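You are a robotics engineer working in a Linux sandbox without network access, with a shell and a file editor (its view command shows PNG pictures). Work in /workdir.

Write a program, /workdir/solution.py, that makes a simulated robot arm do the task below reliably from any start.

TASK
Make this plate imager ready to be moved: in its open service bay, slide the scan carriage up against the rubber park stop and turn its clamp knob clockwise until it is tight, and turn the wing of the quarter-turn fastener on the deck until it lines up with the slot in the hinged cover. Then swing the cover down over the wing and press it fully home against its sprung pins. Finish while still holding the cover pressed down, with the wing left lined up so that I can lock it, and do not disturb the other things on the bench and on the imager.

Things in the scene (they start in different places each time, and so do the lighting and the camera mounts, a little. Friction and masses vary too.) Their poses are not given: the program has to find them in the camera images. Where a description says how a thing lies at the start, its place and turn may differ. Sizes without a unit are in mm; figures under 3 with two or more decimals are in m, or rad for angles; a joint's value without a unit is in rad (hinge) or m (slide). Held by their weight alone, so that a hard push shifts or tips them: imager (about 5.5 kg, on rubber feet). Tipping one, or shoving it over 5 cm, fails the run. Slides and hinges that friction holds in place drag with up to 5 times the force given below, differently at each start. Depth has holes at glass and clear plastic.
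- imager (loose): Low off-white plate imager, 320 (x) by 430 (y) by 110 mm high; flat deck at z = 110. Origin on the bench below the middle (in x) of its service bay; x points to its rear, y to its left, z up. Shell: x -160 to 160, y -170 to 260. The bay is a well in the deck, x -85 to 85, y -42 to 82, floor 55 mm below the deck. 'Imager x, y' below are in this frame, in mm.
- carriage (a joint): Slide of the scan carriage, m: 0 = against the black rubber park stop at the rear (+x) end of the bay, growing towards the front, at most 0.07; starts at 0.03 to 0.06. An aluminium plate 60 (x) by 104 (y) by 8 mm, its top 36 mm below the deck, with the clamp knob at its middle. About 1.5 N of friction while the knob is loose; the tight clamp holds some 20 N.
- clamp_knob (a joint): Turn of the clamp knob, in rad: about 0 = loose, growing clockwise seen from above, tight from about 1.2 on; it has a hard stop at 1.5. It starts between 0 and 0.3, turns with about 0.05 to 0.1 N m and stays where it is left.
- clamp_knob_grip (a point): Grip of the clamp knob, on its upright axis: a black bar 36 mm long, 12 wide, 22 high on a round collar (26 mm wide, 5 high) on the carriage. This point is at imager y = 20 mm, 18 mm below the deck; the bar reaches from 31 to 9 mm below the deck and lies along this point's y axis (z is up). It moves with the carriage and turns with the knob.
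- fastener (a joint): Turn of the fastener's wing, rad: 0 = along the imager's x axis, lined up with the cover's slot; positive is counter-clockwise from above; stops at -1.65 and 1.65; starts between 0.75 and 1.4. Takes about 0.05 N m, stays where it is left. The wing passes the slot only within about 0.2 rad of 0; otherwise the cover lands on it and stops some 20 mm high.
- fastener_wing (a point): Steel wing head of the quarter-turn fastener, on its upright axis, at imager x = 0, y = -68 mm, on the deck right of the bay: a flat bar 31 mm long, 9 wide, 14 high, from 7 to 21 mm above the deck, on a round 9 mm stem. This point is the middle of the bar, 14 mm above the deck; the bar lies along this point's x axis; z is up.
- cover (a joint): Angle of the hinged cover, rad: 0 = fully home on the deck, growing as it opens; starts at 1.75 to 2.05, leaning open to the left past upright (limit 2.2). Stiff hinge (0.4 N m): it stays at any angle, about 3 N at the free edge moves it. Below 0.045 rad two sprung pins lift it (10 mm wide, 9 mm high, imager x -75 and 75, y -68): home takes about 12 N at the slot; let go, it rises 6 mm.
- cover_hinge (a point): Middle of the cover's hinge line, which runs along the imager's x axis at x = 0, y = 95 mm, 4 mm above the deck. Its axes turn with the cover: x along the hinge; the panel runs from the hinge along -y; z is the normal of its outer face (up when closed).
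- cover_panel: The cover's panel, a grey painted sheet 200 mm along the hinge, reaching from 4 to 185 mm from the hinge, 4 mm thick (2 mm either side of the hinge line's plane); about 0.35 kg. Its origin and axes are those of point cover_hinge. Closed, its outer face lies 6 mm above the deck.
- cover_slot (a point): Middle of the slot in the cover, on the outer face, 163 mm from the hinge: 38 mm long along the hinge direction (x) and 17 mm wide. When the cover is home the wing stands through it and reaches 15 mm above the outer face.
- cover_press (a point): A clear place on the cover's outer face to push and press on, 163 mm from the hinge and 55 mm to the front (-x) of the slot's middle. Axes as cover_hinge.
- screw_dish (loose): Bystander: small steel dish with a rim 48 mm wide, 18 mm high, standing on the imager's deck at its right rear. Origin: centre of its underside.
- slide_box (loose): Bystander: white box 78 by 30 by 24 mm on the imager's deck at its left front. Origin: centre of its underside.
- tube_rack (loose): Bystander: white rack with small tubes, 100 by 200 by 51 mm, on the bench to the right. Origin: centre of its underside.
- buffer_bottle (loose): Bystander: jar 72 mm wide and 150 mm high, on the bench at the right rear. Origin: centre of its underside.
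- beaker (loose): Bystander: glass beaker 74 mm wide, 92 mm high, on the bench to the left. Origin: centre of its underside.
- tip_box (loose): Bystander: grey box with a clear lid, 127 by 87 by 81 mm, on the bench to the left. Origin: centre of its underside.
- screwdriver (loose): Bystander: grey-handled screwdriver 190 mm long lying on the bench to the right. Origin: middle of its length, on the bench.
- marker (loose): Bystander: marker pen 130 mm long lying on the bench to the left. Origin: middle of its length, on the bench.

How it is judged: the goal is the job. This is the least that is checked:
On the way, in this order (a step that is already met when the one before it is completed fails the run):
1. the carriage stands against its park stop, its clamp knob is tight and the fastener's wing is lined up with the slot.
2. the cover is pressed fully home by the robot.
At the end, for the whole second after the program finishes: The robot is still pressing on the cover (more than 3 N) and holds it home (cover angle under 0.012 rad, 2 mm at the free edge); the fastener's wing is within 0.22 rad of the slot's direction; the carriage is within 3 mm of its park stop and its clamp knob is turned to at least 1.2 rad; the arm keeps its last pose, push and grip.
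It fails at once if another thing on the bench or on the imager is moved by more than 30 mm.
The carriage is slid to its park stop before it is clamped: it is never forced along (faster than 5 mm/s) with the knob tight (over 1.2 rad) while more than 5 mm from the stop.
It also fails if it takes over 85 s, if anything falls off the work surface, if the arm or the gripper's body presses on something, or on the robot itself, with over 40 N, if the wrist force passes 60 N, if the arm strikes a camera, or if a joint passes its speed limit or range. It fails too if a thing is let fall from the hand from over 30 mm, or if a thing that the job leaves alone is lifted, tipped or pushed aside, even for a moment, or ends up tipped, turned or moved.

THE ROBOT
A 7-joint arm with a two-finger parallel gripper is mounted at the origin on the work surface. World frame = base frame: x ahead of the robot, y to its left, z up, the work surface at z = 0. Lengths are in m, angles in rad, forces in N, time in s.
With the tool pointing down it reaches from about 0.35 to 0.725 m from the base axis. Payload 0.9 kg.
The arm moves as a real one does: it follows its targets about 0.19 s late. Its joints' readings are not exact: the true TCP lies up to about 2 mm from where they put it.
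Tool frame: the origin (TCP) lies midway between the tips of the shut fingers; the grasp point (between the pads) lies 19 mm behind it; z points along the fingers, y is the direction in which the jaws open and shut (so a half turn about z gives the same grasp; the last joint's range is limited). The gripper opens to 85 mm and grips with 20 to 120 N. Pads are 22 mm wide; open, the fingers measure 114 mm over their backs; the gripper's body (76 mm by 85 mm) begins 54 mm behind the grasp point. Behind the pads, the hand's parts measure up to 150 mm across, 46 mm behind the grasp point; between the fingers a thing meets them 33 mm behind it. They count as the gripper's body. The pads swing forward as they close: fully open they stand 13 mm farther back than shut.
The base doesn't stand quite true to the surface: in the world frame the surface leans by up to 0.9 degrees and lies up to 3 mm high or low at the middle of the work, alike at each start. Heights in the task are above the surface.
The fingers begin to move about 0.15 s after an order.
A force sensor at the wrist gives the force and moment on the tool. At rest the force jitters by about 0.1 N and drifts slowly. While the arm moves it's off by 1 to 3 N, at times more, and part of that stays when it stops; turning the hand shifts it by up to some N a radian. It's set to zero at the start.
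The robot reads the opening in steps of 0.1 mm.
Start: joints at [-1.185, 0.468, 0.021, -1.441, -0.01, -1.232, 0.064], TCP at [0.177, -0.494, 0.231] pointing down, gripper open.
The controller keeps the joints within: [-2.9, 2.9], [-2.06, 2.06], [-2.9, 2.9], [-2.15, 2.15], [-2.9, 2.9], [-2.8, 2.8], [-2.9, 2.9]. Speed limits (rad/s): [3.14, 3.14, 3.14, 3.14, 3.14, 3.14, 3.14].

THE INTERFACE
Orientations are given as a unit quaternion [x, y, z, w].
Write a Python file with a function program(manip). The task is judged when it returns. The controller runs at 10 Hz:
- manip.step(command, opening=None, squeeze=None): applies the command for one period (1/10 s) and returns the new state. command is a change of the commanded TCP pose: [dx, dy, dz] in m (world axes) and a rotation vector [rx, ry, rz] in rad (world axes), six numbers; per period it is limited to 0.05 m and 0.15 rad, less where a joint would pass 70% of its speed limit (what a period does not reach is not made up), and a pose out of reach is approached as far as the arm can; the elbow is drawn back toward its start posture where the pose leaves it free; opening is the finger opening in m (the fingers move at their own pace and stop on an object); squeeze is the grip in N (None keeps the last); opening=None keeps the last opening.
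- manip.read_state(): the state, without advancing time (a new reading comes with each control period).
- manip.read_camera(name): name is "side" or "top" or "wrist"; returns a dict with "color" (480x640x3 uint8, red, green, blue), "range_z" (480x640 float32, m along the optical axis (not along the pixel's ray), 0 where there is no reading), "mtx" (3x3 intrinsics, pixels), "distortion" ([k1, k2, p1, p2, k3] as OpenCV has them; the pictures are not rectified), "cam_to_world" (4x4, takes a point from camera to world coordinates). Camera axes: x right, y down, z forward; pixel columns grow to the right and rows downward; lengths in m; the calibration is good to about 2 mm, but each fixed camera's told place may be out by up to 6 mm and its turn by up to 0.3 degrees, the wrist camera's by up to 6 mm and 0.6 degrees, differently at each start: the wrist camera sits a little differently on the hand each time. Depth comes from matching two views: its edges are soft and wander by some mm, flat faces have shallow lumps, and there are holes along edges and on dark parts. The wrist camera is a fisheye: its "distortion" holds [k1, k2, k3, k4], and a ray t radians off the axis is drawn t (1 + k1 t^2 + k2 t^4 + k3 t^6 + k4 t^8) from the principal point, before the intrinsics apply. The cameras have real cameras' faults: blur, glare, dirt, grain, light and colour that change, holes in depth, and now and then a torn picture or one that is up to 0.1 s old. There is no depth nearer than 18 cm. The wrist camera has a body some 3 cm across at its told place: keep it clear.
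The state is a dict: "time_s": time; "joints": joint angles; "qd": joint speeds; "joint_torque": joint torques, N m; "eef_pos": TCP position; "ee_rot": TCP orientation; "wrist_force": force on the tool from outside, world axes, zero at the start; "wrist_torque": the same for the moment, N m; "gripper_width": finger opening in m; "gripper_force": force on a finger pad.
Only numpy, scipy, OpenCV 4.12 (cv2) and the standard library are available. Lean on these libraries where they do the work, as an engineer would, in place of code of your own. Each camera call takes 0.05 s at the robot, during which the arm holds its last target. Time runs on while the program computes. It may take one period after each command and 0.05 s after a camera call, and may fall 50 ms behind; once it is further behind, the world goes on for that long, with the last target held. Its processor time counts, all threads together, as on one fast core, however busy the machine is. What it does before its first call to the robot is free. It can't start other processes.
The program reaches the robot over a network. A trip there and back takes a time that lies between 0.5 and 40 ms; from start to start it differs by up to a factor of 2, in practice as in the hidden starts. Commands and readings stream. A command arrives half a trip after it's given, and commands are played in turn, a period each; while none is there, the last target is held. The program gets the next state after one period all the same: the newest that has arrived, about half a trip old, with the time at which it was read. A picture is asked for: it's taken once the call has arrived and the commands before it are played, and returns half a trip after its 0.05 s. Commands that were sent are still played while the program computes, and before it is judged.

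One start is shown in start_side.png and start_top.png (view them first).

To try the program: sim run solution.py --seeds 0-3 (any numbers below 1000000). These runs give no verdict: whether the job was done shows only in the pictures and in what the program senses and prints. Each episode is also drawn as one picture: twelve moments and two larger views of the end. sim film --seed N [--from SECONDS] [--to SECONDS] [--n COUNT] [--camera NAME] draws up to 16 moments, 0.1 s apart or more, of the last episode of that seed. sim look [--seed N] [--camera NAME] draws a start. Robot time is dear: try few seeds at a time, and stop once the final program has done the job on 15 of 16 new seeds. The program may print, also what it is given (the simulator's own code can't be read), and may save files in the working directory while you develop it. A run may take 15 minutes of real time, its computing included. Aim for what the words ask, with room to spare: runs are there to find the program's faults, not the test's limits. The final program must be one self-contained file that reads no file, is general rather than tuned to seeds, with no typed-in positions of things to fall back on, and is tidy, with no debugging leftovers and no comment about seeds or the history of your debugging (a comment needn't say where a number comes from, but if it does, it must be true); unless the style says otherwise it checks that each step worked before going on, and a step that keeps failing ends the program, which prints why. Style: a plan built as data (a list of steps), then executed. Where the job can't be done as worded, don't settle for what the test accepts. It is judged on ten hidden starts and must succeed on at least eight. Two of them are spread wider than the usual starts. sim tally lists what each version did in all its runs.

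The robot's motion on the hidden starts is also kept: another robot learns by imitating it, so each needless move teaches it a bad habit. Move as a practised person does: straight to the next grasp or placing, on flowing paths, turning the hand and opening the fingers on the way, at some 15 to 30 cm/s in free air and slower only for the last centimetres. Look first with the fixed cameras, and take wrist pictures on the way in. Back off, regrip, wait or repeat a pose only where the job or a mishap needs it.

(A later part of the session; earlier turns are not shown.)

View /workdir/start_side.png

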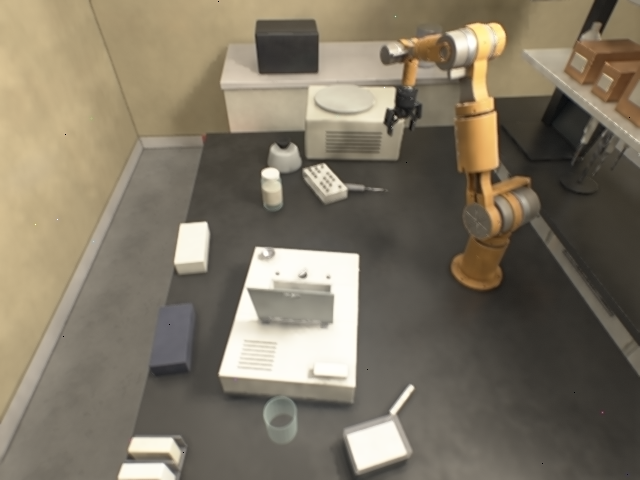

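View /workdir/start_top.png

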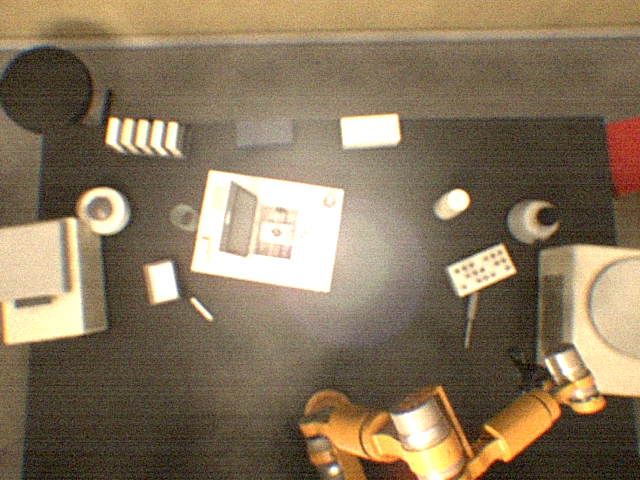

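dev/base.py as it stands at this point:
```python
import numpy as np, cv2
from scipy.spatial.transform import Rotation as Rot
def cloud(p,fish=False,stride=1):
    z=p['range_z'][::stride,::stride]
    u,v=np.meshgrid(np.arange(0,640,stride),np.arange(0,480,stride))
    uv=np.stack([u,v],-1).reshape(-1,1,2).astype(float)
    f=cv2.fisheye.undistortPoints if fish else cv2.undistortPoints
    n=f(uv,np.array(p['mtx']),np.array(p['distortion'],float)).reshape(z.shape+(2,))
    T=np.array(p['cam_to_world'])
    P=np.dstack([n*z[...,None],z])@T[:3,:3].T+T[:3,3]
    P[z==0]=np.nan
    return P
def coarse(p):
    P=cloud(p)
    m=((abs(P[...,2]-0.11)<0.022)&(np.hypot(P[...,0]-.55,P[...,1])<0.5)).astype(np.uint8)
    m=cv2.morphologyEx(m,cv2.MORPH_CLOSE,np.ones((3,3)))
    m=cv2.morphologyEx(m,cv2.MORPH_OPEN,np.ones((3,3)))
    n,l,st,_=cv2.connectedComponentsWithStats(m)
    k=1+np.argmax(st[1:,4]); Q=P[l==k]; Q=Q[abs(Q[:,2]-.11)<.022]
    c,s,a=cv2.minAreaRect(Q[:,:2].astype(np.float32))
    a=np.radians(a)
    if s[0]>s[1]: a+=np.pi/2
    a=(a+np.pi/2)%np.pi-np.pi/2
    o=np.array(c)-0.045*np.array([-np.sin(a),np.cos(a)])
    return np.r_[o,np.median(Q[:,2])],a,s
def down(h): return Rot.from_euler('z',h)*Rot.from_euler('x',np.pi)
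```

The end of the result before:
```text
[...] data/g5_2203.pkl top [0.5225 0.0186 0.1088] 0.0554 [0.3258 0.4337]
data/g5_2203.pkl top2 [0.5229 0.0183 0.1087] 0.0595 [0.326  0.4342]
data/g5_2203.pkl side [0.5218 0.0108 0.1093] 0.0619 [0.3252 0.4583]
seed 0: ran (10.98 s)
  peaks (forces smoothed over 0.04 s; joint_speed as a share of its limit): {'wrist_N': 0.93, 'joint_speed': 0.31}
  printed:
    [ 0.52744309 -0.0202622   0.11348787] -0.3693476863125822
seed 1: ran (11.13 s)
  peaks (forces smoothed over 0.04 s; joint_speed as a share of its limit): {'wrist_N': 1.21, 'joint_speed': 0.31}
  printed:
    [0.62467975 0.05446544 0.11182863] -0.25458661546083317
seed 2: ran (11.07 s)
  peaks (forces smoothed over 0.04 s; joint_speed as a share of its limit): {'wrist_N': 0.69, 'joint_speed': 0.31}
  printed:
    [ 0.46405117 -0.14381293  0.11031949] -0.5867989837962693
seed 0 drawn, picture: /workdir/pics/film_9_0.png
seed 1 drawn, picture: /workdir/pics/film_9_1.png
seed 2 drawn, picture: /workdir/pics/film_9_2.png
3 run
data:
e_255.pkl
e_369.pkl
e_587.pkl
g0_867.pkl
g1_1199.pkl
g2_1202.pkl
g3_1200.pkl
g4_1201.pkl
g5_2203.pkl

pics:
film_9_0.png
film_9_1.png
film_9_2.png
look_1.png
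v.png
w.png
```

```bash
cd /workdir; cat > dev/v2.py <<'E'
import sys,glob,pickle;sys.path.insert(0,'dev')
from base import *
for f in sorted(glob.glob('data/e_*')):
    d=pickle.load(open(f,'rb'))
    ims=[p['color'][...,::-1] for p,s in d['pics'][1:]]
    h=[]
    for p,s in (d['pics'][i] for i in (3,4)):
        P=cloud(p,True); c=cv2.applyColorMap(np.clip(np.nan_to_num(P[...,2]-.04)/0.1*255,0,255).astype(np.uint8),cv2.COLORMAP_TURBO);c[p['range_z']==0]=0;h.append(c)
    ims+=h
    cv2.imwrite('pics/%s.png'%f[5:-4],np.vstack([np.hstack(ims[i:i+3]) for i in(0,3,6)]))
    for p,s in d['pics']:
        R=Rot.from_quat(s['ee_rot']);T=np.array(p['cam_to_world'])
        print(round(s['time_s'],2),R.inv().apply(T[:3,3]-s['eef_pos']).round(4),(R.inv()*Rot.from_matrix(T[:3,:3])).as_euler('xyz',True).round(2),s['gripper_width'],s['joints'].round(2))
d=pickle.load(open('data/e_369.pkl','rb'))
for s,p,q in d['log']: print(round(s['time_s'],3),((s['eef_pos']-p)*1e3).round(1),(Rot.from_quat(s['ee_rot'])*Rot.from_quat(q).inv()).as_rotvec().round(3),s['wrist_force'].round(1),s['wrist_torque'].round(2),s['gripper_width'])
E
python3 dev/v2.py
```

View /workdir/pics/e_369.png

View /workdir/pics/e_255.png

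View /workdir/pics/e_587.png

View /workdir/pics/film_9_0.png

```text
0.25 [ 0.0759  0.0214 -0.1414] [-1.735e+01 -3.000e-02  8.997e+01] 0.085408 [-1.18  0.47  0.02 -1.44 -0.01 -1.23  0.06]
2.34 [ 0.0656  0.0357 -0.1408] [-1.736e+01 -2.000e-02  9.212e+01] 0.039984 [-0.49  0.39  0.33 -1.52 -0.13 -1.25 -0.08]
2.84 [ 0.0656  0.0306 -0.141 ] [-1.736e+01 -2.000e-02  9.167e+01] 0.039984 [-0.34  0.5   0.39 -1.34 -0.19 -1.34 -0.15]
3.73 [ 0.0758  0.0215 -0.1414] [-1.735e+01 -2.000e-02  8.997e+01] 0.039984 [-0.22  0.59  0.36 -1.18 -0.2  -1.4  -0.23]
5.22 [ 0.0759  0.0217 -0.1418] [-1.732e+01  1.000e-02  9.001e+01] 0.030056 [-0.14  0.64  0.31 -1.26 -0.19 -1.27 -0.65]
6.42 [ 0.076   0.0216 -0.1417] [-1.732e+01 -1.000e-02  8.997e+01] 0.030056 [-0.09  0.68  0.22 -1.3  -0.15 -1.17 -0.68]
7.72 [ 0.0762  0.0212 -0.1413] [-1.734e+01 -3.000e-02  8.994e+01] 0.0 [-0.02  0.7   0.22 -1.22 -0.15 -1.24 -0.84]
9.82 [ 0.0757  0.0213 -0.1414] [-1.736e+01 -3.000e-02  8.993e+01] 0.030056 [ 0.1   0.71 -0.05 -1.14  0.03 -1.29  0.31]
0.22 [ 0.0758  0.0214 -0.1413] [-1.735e+01 -3.000e-02  8.997e+01] 0.085408 [-1.18  0.47  0.02 -1.44 -0.01 -1.23  0.06]
2.3 [ 0.0679  0.0362 -0.1404] [-1.739e+01 -4.000e-02  9.228e+01] 0.039984 [-0.62  0.28  0.27 -1.67 -0.08 -1.2  -0.19]
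2.78 [ 0.0685  0.0302 -0.1411] [-1.734e+01 -2.000e-02  9.155e+01] 0.039984 [-0.48  0.33  0.32 -1.6  -0.11 -1.24 -0.24]
3.67 [ 0.0758  0.0215 -0.1414] [-1.736e+01 -2.000e-02  8.997e+01] 0.039984 [-0.37  0.37  0.28 -1.52 -0.11 -1.26 -0.3 ]
5.14 [ 0.0761  0.0222 -0.1424] [-1.731e+01  8.000e-02  9.006e+01] 0.030056 [-0.27  0.44  0.23 -1.61 -0.11 -1.11 -0.71]
6.32 [ 0.076   0.0216 -0.1416] [-1.733e+01 -1.000e-02  8.997e+01] 0.030056 [-0.21  0.49  0.14 -1.65 -0.08 -1.01 -0.74]
7.59 [ 0.076   0.0214 -0.1411] [-1.737e+01 -4.000e-02  8.995e+01] 0.0 [-0.12  0.49  0.15 -1.58 -0.08 -1.08 -0.88]
9.68 [ 0.0756  0.0214 -0.1415] [-1.734e+01 -5.000e-02  8.995e+01] 0.030056 [ 0.03  0.52 -0.14 -1.5   0.07 -1.13  0.25]
0.24 [ 0.0758  0.0214 -0.1414] [-1.735e+01 -3.000e-02  8.997e+01] 0.085408 [-1.18  0.47  0.02 -1.44 -0.01 -1.23  0.06]
2.33 [ 0.0719  0.0313 -0.141 ] [-1.733e+01 -2.000e-02  9.164e+01] 0.039984 [-0.79  0.29  0.2  -1.67 -0.06 -1.19 -0.27]
2.82 [ 0.072   0.0277 -0.1402] [-1.744e+01 -8.000e-02  9.113e+01] 0.039984 [-0.69  0.28  0.23 -1.66 -0.07 -1.2  -0.34]
3.71 [ 0.0758  0.0215 -0.1414] [-17.36  -0.    89.97] 0.039984 [-0.6   0.3   0.2  -1.63 -0.06 -1.21 -0.4 ]
5.19 [ 0.0759  0.0217 -0.1417] [-1.735e+01  2.000e-02  8.998e+01] 0.030056 [-0.51  0.37  0.17 -1.72 -0.07 -1.06 -0.79]
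6.38 [ 0.076   0.0215 -0.1416] [-1.733e+01 -1.000e-02  8.997e+01] 0.030056 [-0.45  0.43  0.09 -1.77 -0.05 -0.95 -0.82]
7.67 [ 0.076   0.0214 -0.1411] [-1.737e+01 -4.000e-02  8.994e+01] 0.0 [-0.36  0.42  0.11 -1.71 -0.05 -1.01 -0.95]
9.76 [ 0.0756  0.0214 -0.1415] [-1.734e+01 -5.000e-02  8.995e+01] 0.030056 [-0.2   0.45 -0.17 -1.63  0.08 -1.07  0.19]
0.317 [-1.1 -1.7  0.1] [-0.001 -0.    -0.005] [-0.1 -0.3  0.1] [-0.    0.    0.01] 0.085408
0.417 [-4.5 -5.8 -0.1] [-0.001 -0.    -0.021] [-0.3 -0.2 -0.1] [-0.01  0.    0.01] 0.08296
0.517 [ -8.9 -11.5  -0.1] [-0.001 -0.    -0.041] [-0.2 -0.4 -0.4] [-0.03  0.03  0.  ] 0.069768
0.617 [-12.7 -15.9  -0.4] [-0.001 -0.001 -0.059] [-0.7 -0.1 -0.3] [-0.02  0.03  0.01] 0.055352
0.717 [-15.9 -19.8  -0.6] [-0.001 -0.001 -0.074] [-0.9 -0.3 -0.4] [-0.    0.02  0.01] 0.0408
0.817 [-18.9 -23.7  -0.8] [-0.001 -0.001 -0.089] [-1.6 -0.2  0.5] [0.   0.02 0.01] 0.039984
0.917 [-21.8 -27.2  -0.9] [-0.001 -0.001 -0.103] [-0.6 -0.5 -1.1] [-0.02  0.02  0.  ] 0.039984
1.017 [-24.3 -30.5  -1.1] [-0.001 -0.001 -0.115] [ 0.2  0.  -0.3] [-0.    0.02  0.  ] 0.039984
1.117 [-26.6 -33.4  -1.2] [-0.001 -0.001 -0.126] [-1.3  0.7 -0.3] [-0.    0.04  0.01] 0.039984
1.217 [-28.5 -35.9  -1.4] [-0.001 -0.001 -0.136] [ 0.4  0.3 -1. ] [-0.02  0.02  0.01] 0.039984
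1.317 [-30.2 -38.   -1.5] [-0.001 -0.001 -0.144] [-2.   0.1 -0.8] [0.01 0.04 0.01] 0.039984
1.417 [-31.5 -39.7  -1.5] [-0.001 -0.001 -0.15 ] [-1.4  0.1 -1.1] [-0.    0.04  0.01] 0.039984
1.517 [-32.5 -41.   -1.6] [-0.001 -0.001 -0.155] [-0.5  1.  -0.2] [-0.01  0.04  0.01] 0.039984
1.617 [-33.2 -41.8  -1.6] [-0.001 -0.001 -0.158] [-1.2  0.6  0.7] [-0.01  0.03 -0.  ] 0.039984
1.717 [-33.5 -42.2  -1.6] [-0.001 -0.002 -0.159] [-0.4  1.4 -0.4] [-0.01  0.03 -0.  ] 0.039984
1.817 [-33.2 -42.4  -1.6] [-0.001 -0.003 -0.159] [-1.3  0.2 -1. ] [0.   0.05 0.  ] 0.039984
1.917 [-32.2 -42.3  -1.6] [-0.002 -0.005 -0.157] [ 0.  -0.3  0.4] [-0.01  0.04  0.01] 0.039984
2.017 [-31.9 -41.   -1.8] [-0.002 -0.004 -0.153] [-1.2 -0.3  0.3] [0.   0.05 0.01] 0.039984
2.117 [-32.4 -38.8  -2.4] [-0.001 -0.002 -0.148] [-2.3 -0.4  0.6] [-0.01  0.06  0.01] 0.039984
2.217 [-31.1 -36.9  -0.9] [-0.002 -0.004 -0.141] [-2.8 -1.2  0.2] [-0.01  0.06  0.03] 0.039984
2.4 [-20.6 -23.7   0.3] [-0.002 -0.005 -0.092] [-1.4  0.1 -0.7] [0.02 0.04 0.01] 0.039984
2.5 [-23.8 -28.3  -0.2] [-0.002 -0.003 -0.107] [-2.3 -1.  -0.5] [-0.04  0.08  0.01] 0.039984
2.6 [-23.1 -28.4  -0.5] [-0.001 -0.002 -0.106] [-2.1 -1.4 -0.4] [-0.03  0.05  0.01] 0.039984
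2.7 [-20.6 -25.7  -0.7] [-0.    -0.002 -0.096] [-1.7  0.2 -1.1] [-0.    0.04  0.03] 0.039984
2.883 [-11.6 -14.6  -0.4] [ 0.001 -0.002 -0.056] [-1.2 -1.  -0. ] [0.   0.04 0.01] 0.039984
2.983 [-12.  -15.   -0.4] [-0.    -0.001 -0.055] [-1.8 -1.3  0.1] [-0.03  0.08  0.02] 0.039984
3.083 [ -9.5 -12.2  -0.1] [ 0.    -0.001 -0.045] [-1.1 -0.1  0.3] [-0.03  0.06  0.  ] 0.039984
3.183 [-5.3 -6.6  0.2] [ 0.001 -0.002 -0.025] [-1.8 -1.2 -0.4] [-0.03  0.05  0.02] 0.039984
3.283 [-1.7 -1.6  0.4] [ 0.001 -0.002 -0.008] [-1.6 -0.5  0. ] [0.02 0.04 0.01] 0.039984
3.383 [-0.5 -1.2  0.6] [-0.001 -0.001 -0.002] [-1.9 -0.9 -0.4] [-0.03  0.05  0.03] 0.039984
3.483 [-0.2 -1.2  0.7] [-0.002 -0.001 -0.   ] [-2.2 -0.6  0. ] [-0.02  0.09  0.02] 0.039984
3.583 [-0.1 -0.8  0.7] [-0.001 -0.001  0.   ] [-2.1 -0.9 -0. ] [-0.02  0.08  0.03] 0.039984
3.767 [-0.3 -1.4  2.3] [-0.001 -0.001 -0.013] [-2.1 -0.9 -0.1] [-0.02  0.07  0.03] 0.039984
3.867 [-1.4 -3.2  6.3] [-0.     0.    -0.043] [-1.9 -1.  -0.3] [-0.02  0.07  0.01] 0.037536
3.967 [-1.3 -5.7 11.7] [-0.    -0.002 -0.077] [-2.  -1.  -0.2] [-0.02  0.07  0.03] 0.030056
4.067 [-1.2 -7.5 15.9] [ 0.    -0.005 -0.107] [-1.8 -1.2  1.2] [-0.03  0.08  0.02] 0.030056
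4.167 [-1.9 -8.3 18.2] [ 0.002 -0.004 -0.129] [-2.1 -1.9 -0. ] [-0.02  0.07  0.02] 0.030056
4.267 [-2.4 -9.1 19.3] [ 0.004 -0.003 -0.141] [-1.5 -1.7  0.2] [-0.03  0.06  0.02] 0.030056
4.367 [ -2.8 -10.3  19.1] [ 0.002 -0.003 -0.142] [-2.6 -1.1 -0.6] [-0.06  0.08  0.02] 0.030056
4.467 [-2.5 -9.5 17.3] [ 0.002 -0.003 -0.13 ] [-1.8 -0.5 -0.7] [-0.05  0.07  0.02] 0.030056
4.567 [-2.  -7.8 14. ] [ 0.003 -0.002 -0.105] [-1.2 -1.1 -0.7] [-0.05  0.07  0.02] 0.030056
4.667 [-1.1 -5.3  9.2] [ 0.003 -0.002 -0.069] [-1.8 -2.2 -0.9] [-0.04  0.07  0.01] 0.030056
4.767 [ 0.1 -1.7  4.8] [ 0.004 -0.002 -0.032] [-2.3 -2.3 -0.3] [-0.03  0.06  0.02] 0.030056
4.867 [ 0.6 -0.   2.5] [ 0.003 -0.002 -0.012] [-1.8 -1.6 -0.1] [-0.04  0.06  0.02] 0.030056
4.967 [ 0.4 -0.8  1.6] [-0.    -0.002 -0.004] [-1.7 -1.4 -0.1] [-0.05  0.07  0.02] 0.030056
5.067 [-0.2 -0.9  0.9] [-0.001 -0.001 -0.001] [-1.8 -1.8 -0.4] [-0.05  0.05  0.02] 0.030056
5.242 [-1.3 -0.4  2. ] [0.    0.002 0.   ] [-2.  -1.9  0.2] [-0.04  0.07  0.02] 0.030056
5.342 [-1.1 -0.2  6.9] [0.001 0.001 0.001] [-1.9 -1.5  0.2] [-0.04  0.08  0.02] 0.030056
5.442 [ 0.3 -0.4 12.8] [ 0.001 -0.002  0.   ] [-2.2 -1.7  0.5] [-0.06  0.07  0.03] 0.030056
5.542 [ 2.  -0.6 17. ] [ 0.    -0.006 -0.   ] [-1.5 -1.7  0.4] [-0.06  0.05  0.03] 0.030056
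5.642 [ 1.3 -0.5 17.2] [ 0.001 -0.004 -0.   ] [-2.4 -1.5 -0.1] [-0.05  0.07  0.02] 0.030056
5.742 [ 0.7 -0.4 14.7] [ 0.001 -0.002 -0.   ] [-1.3 -1.8  0.7] [-0.03  0.06  0.01] 0.030056
5.842 [ 0.3 -0.3  9.7] [ 0.001 -0.001  0.   ] [-1.1 -1.8 -0.5] [-0.05  0.06  0.03] 0.030056
5.942 [ 0.1 -0.3  4.6] [ 0.001 -0.     0.   ] [-1.3 -1.7 -0.3] [-0.07  0.05  0.02] 0.030056
6.042 [ 0.  -0.3  2.1] [ 0.001 -0.001  0.   ] [-1.6 -1.5 -0.1] [-0.03  0.06  0.01] 0.030056
6.142 [ 0.1 -0.3  1.2] [ 0.001 -0.001  0.   ] [-1.8 -1.2 -0.2] [-0.04  0.06  0.02] 0.030056
6.242 [-0.3 -0.3  0.7] [ 0.001 -0.     0.   ] [-1.9 -1.2 -0.4] [-0.04  0.05  0.02] 0.030056
6.417 [-1.9 -2.1 -0.9] [ 0.001  0.001 -0.01 ] [-1.8 -1.3 -0.4] [-0.05  0.06  0.02] 0.030056
6.517 [-3.5 -6.5 -3.1] [ 0.001  0.001 -0.032] [-2.3 -2.  -0.4] [-0.06  0.09  0.02] 0.027608
6.617 [ -4.2 -11.4  -4.9] [ 0.001 -0.002 -0.055] [-1.9 -1.2 -0.1] [-0.05  0.06  0.02] 0.01292
6.717 [ -5.9 -15.8  -6.5] [ 0.    -0.    -0.076] [-1.6 -2.1  0.2] [-0.05  0.07  0.02] 0.000272
6.817 [ -6.8 -17.3  -7.7] [ 0.002  0.001 -0.086] [-1.7 -2.1 -0.5] [-0.06  0.08  0.03] 0.0
6.917 [ -6.3 -16.   -7.9] [ 0.003  0.002 -0.082] [-2.7 -1.6  0.6] [-0.05  0.07  0.03] 0.0
7.017 [ -5.2 -13.1  -7. ] [ 0.002  0.002 -0.068] [-1.8 -1.8  0. ] [-0.05  0.04  0.02] 0.0
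7.117 [-3.2 -8.4 -4.4] [ 0.002  0.001 -0.044] [-1.9 -1.   0.5] [-0.04  0.06  0.02] 0.0
7.217 [-1.3 -3.8 -1.8] [ 0.002 -0.    -0.02 ] [-1.8 -1.1 -0.2] [-0.03  0.05  0.02] 0.0
7.317 [-0.2 -0.9 -0.4] [ 0.002 -0.001 -0.006] [-1.4 -1.9 -0.1] [-0.06  0.05  0.03] 0.0
7.417 [0.4 0.4 0.4] [ 0.001 -0.001  0.002] [-2.  -1.7 -0.2] [-0.06  0.04  0.03] 0.0
7.517 [ 0.3 -0.2  0.9] [-0.    -0.002  0.002] [-1.3 -2.  -0.2] [-0.07  0.05  0.01] 0.0
7.692 [ 0.4 -0.2  1.4] [ 0.    -0.003  0.015] [-1.1 -1.4 -0.2] [-0.05  0.04  0.02] 0.0
7.792 [0.6 0.5 1.1] [ 0.    -0.003  0.051] [-1.2 -1.2 -0.4] [-0.05  0.05  0.02] 0.002448
7.892 [0.8 1.  0.6] [ 0.001 -0.004  0.093] [-1.2 -1.4  0.3] [-0.04  0.06  0.02] 0.017
7.992 [ 1.   1.6 -0.5] [ 0.001 -0.003  0.135] [-2.4 -2.2 -0.2] [-0.07  0.06  0.02] 0.029648
8.092 [ 1.1  2.1 -1.2] [ 0.001 -0.003  0.172] [-1.8 -1.   0.3] [-0.04  0.06  0.03] 0.030056
8.192 [ 1.3  2.6 -1.7] [ 0.    -0.003  0.202] [-1.8 -1.   0.2] [-0.06  0.06  0.02] 0.030056
8.292 [ 1.4  2.9 -2. ] [ 0.    -0.003  0.225] [-1.2 -1.4 -0.4] [-0.06  0.07  0.03] 0.030056
8.392 [ 1.5  3.1 -2.2] [ 0.    -0.003  0.24 ] [-2.  -1.4  0.5] [-0.04  0.07  0.01] 0.030056
8.492 [ 1.5  3.2 -2.4] [-0.    -0.003  0.247] [-1.9 -0.8  0.3] [-0.02  0.07  0.02] 0.030056
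8.592 [ 1.5  3.2 -2.3] [-0.    -0.003  0.247] [-1.7 -1.  -0.9] [-0.04  0.07  0.02] 0.030056
8.692 [ 1.5  3.  -2.2] [-0.    -0.003  0.238] [-1.9 -1.  -0.2] [-0.02  0.07  0.02] 0.030056
8.792 [ 1.4  2.8 -1.9] [-0.001 -0.003  0.222] [-0.9 -0.5 -0.1] [-0.02  0.06  0.01] 0.030056
8.892 [ 1.3  2.4 -1.5] [-0.001 -0.003  0.197] [-2.  -1.  -0.2] [-0.01  0.06  0.01] 0.030056
8.992 [ 1.1  2.  -1. ] [-0.001 -0.003  0.165] [-1.7 -1.   0.8] [-0.01  0.05  0.02] 0.030056
9.092 [ 0.9  1.4 -0.4] [-0.001 -0.003  0.125] [-2.1 -0.7  0.3] [-0.01  0.05  0.01] 0.030056
9.192 [0.6 0.7 0.4] [-0.001 -0.003  0.077] [-1.2 -1.1  0.1] [-0.01  0.04  0.01] 0.030056
9.292 [0.4 0.1 1. ] [-0.001 -0.003  0.036] [-0.8 -0.3 -0.3] [-0.01  0.04  0.01] 0.030056
9.392 [0.2 0.  1. ] [-0.001 -0.003  0.015] [-1.5  0.2 -0.1] [0.01 0.03 0.01] 0.030056
9.492 [0.3 0.1 1. ] [-0.001 -0.002  0.005] [-1.4 -0.4 -0.3] [-0.01  0.04  0.01] 0.030056
9.592 [0.7 0.7 0.6] [ 0.    -0.002  0.002] [-1.1 -0.3 -0.1] [-0.02  0.05  0.01] 0.030056
```

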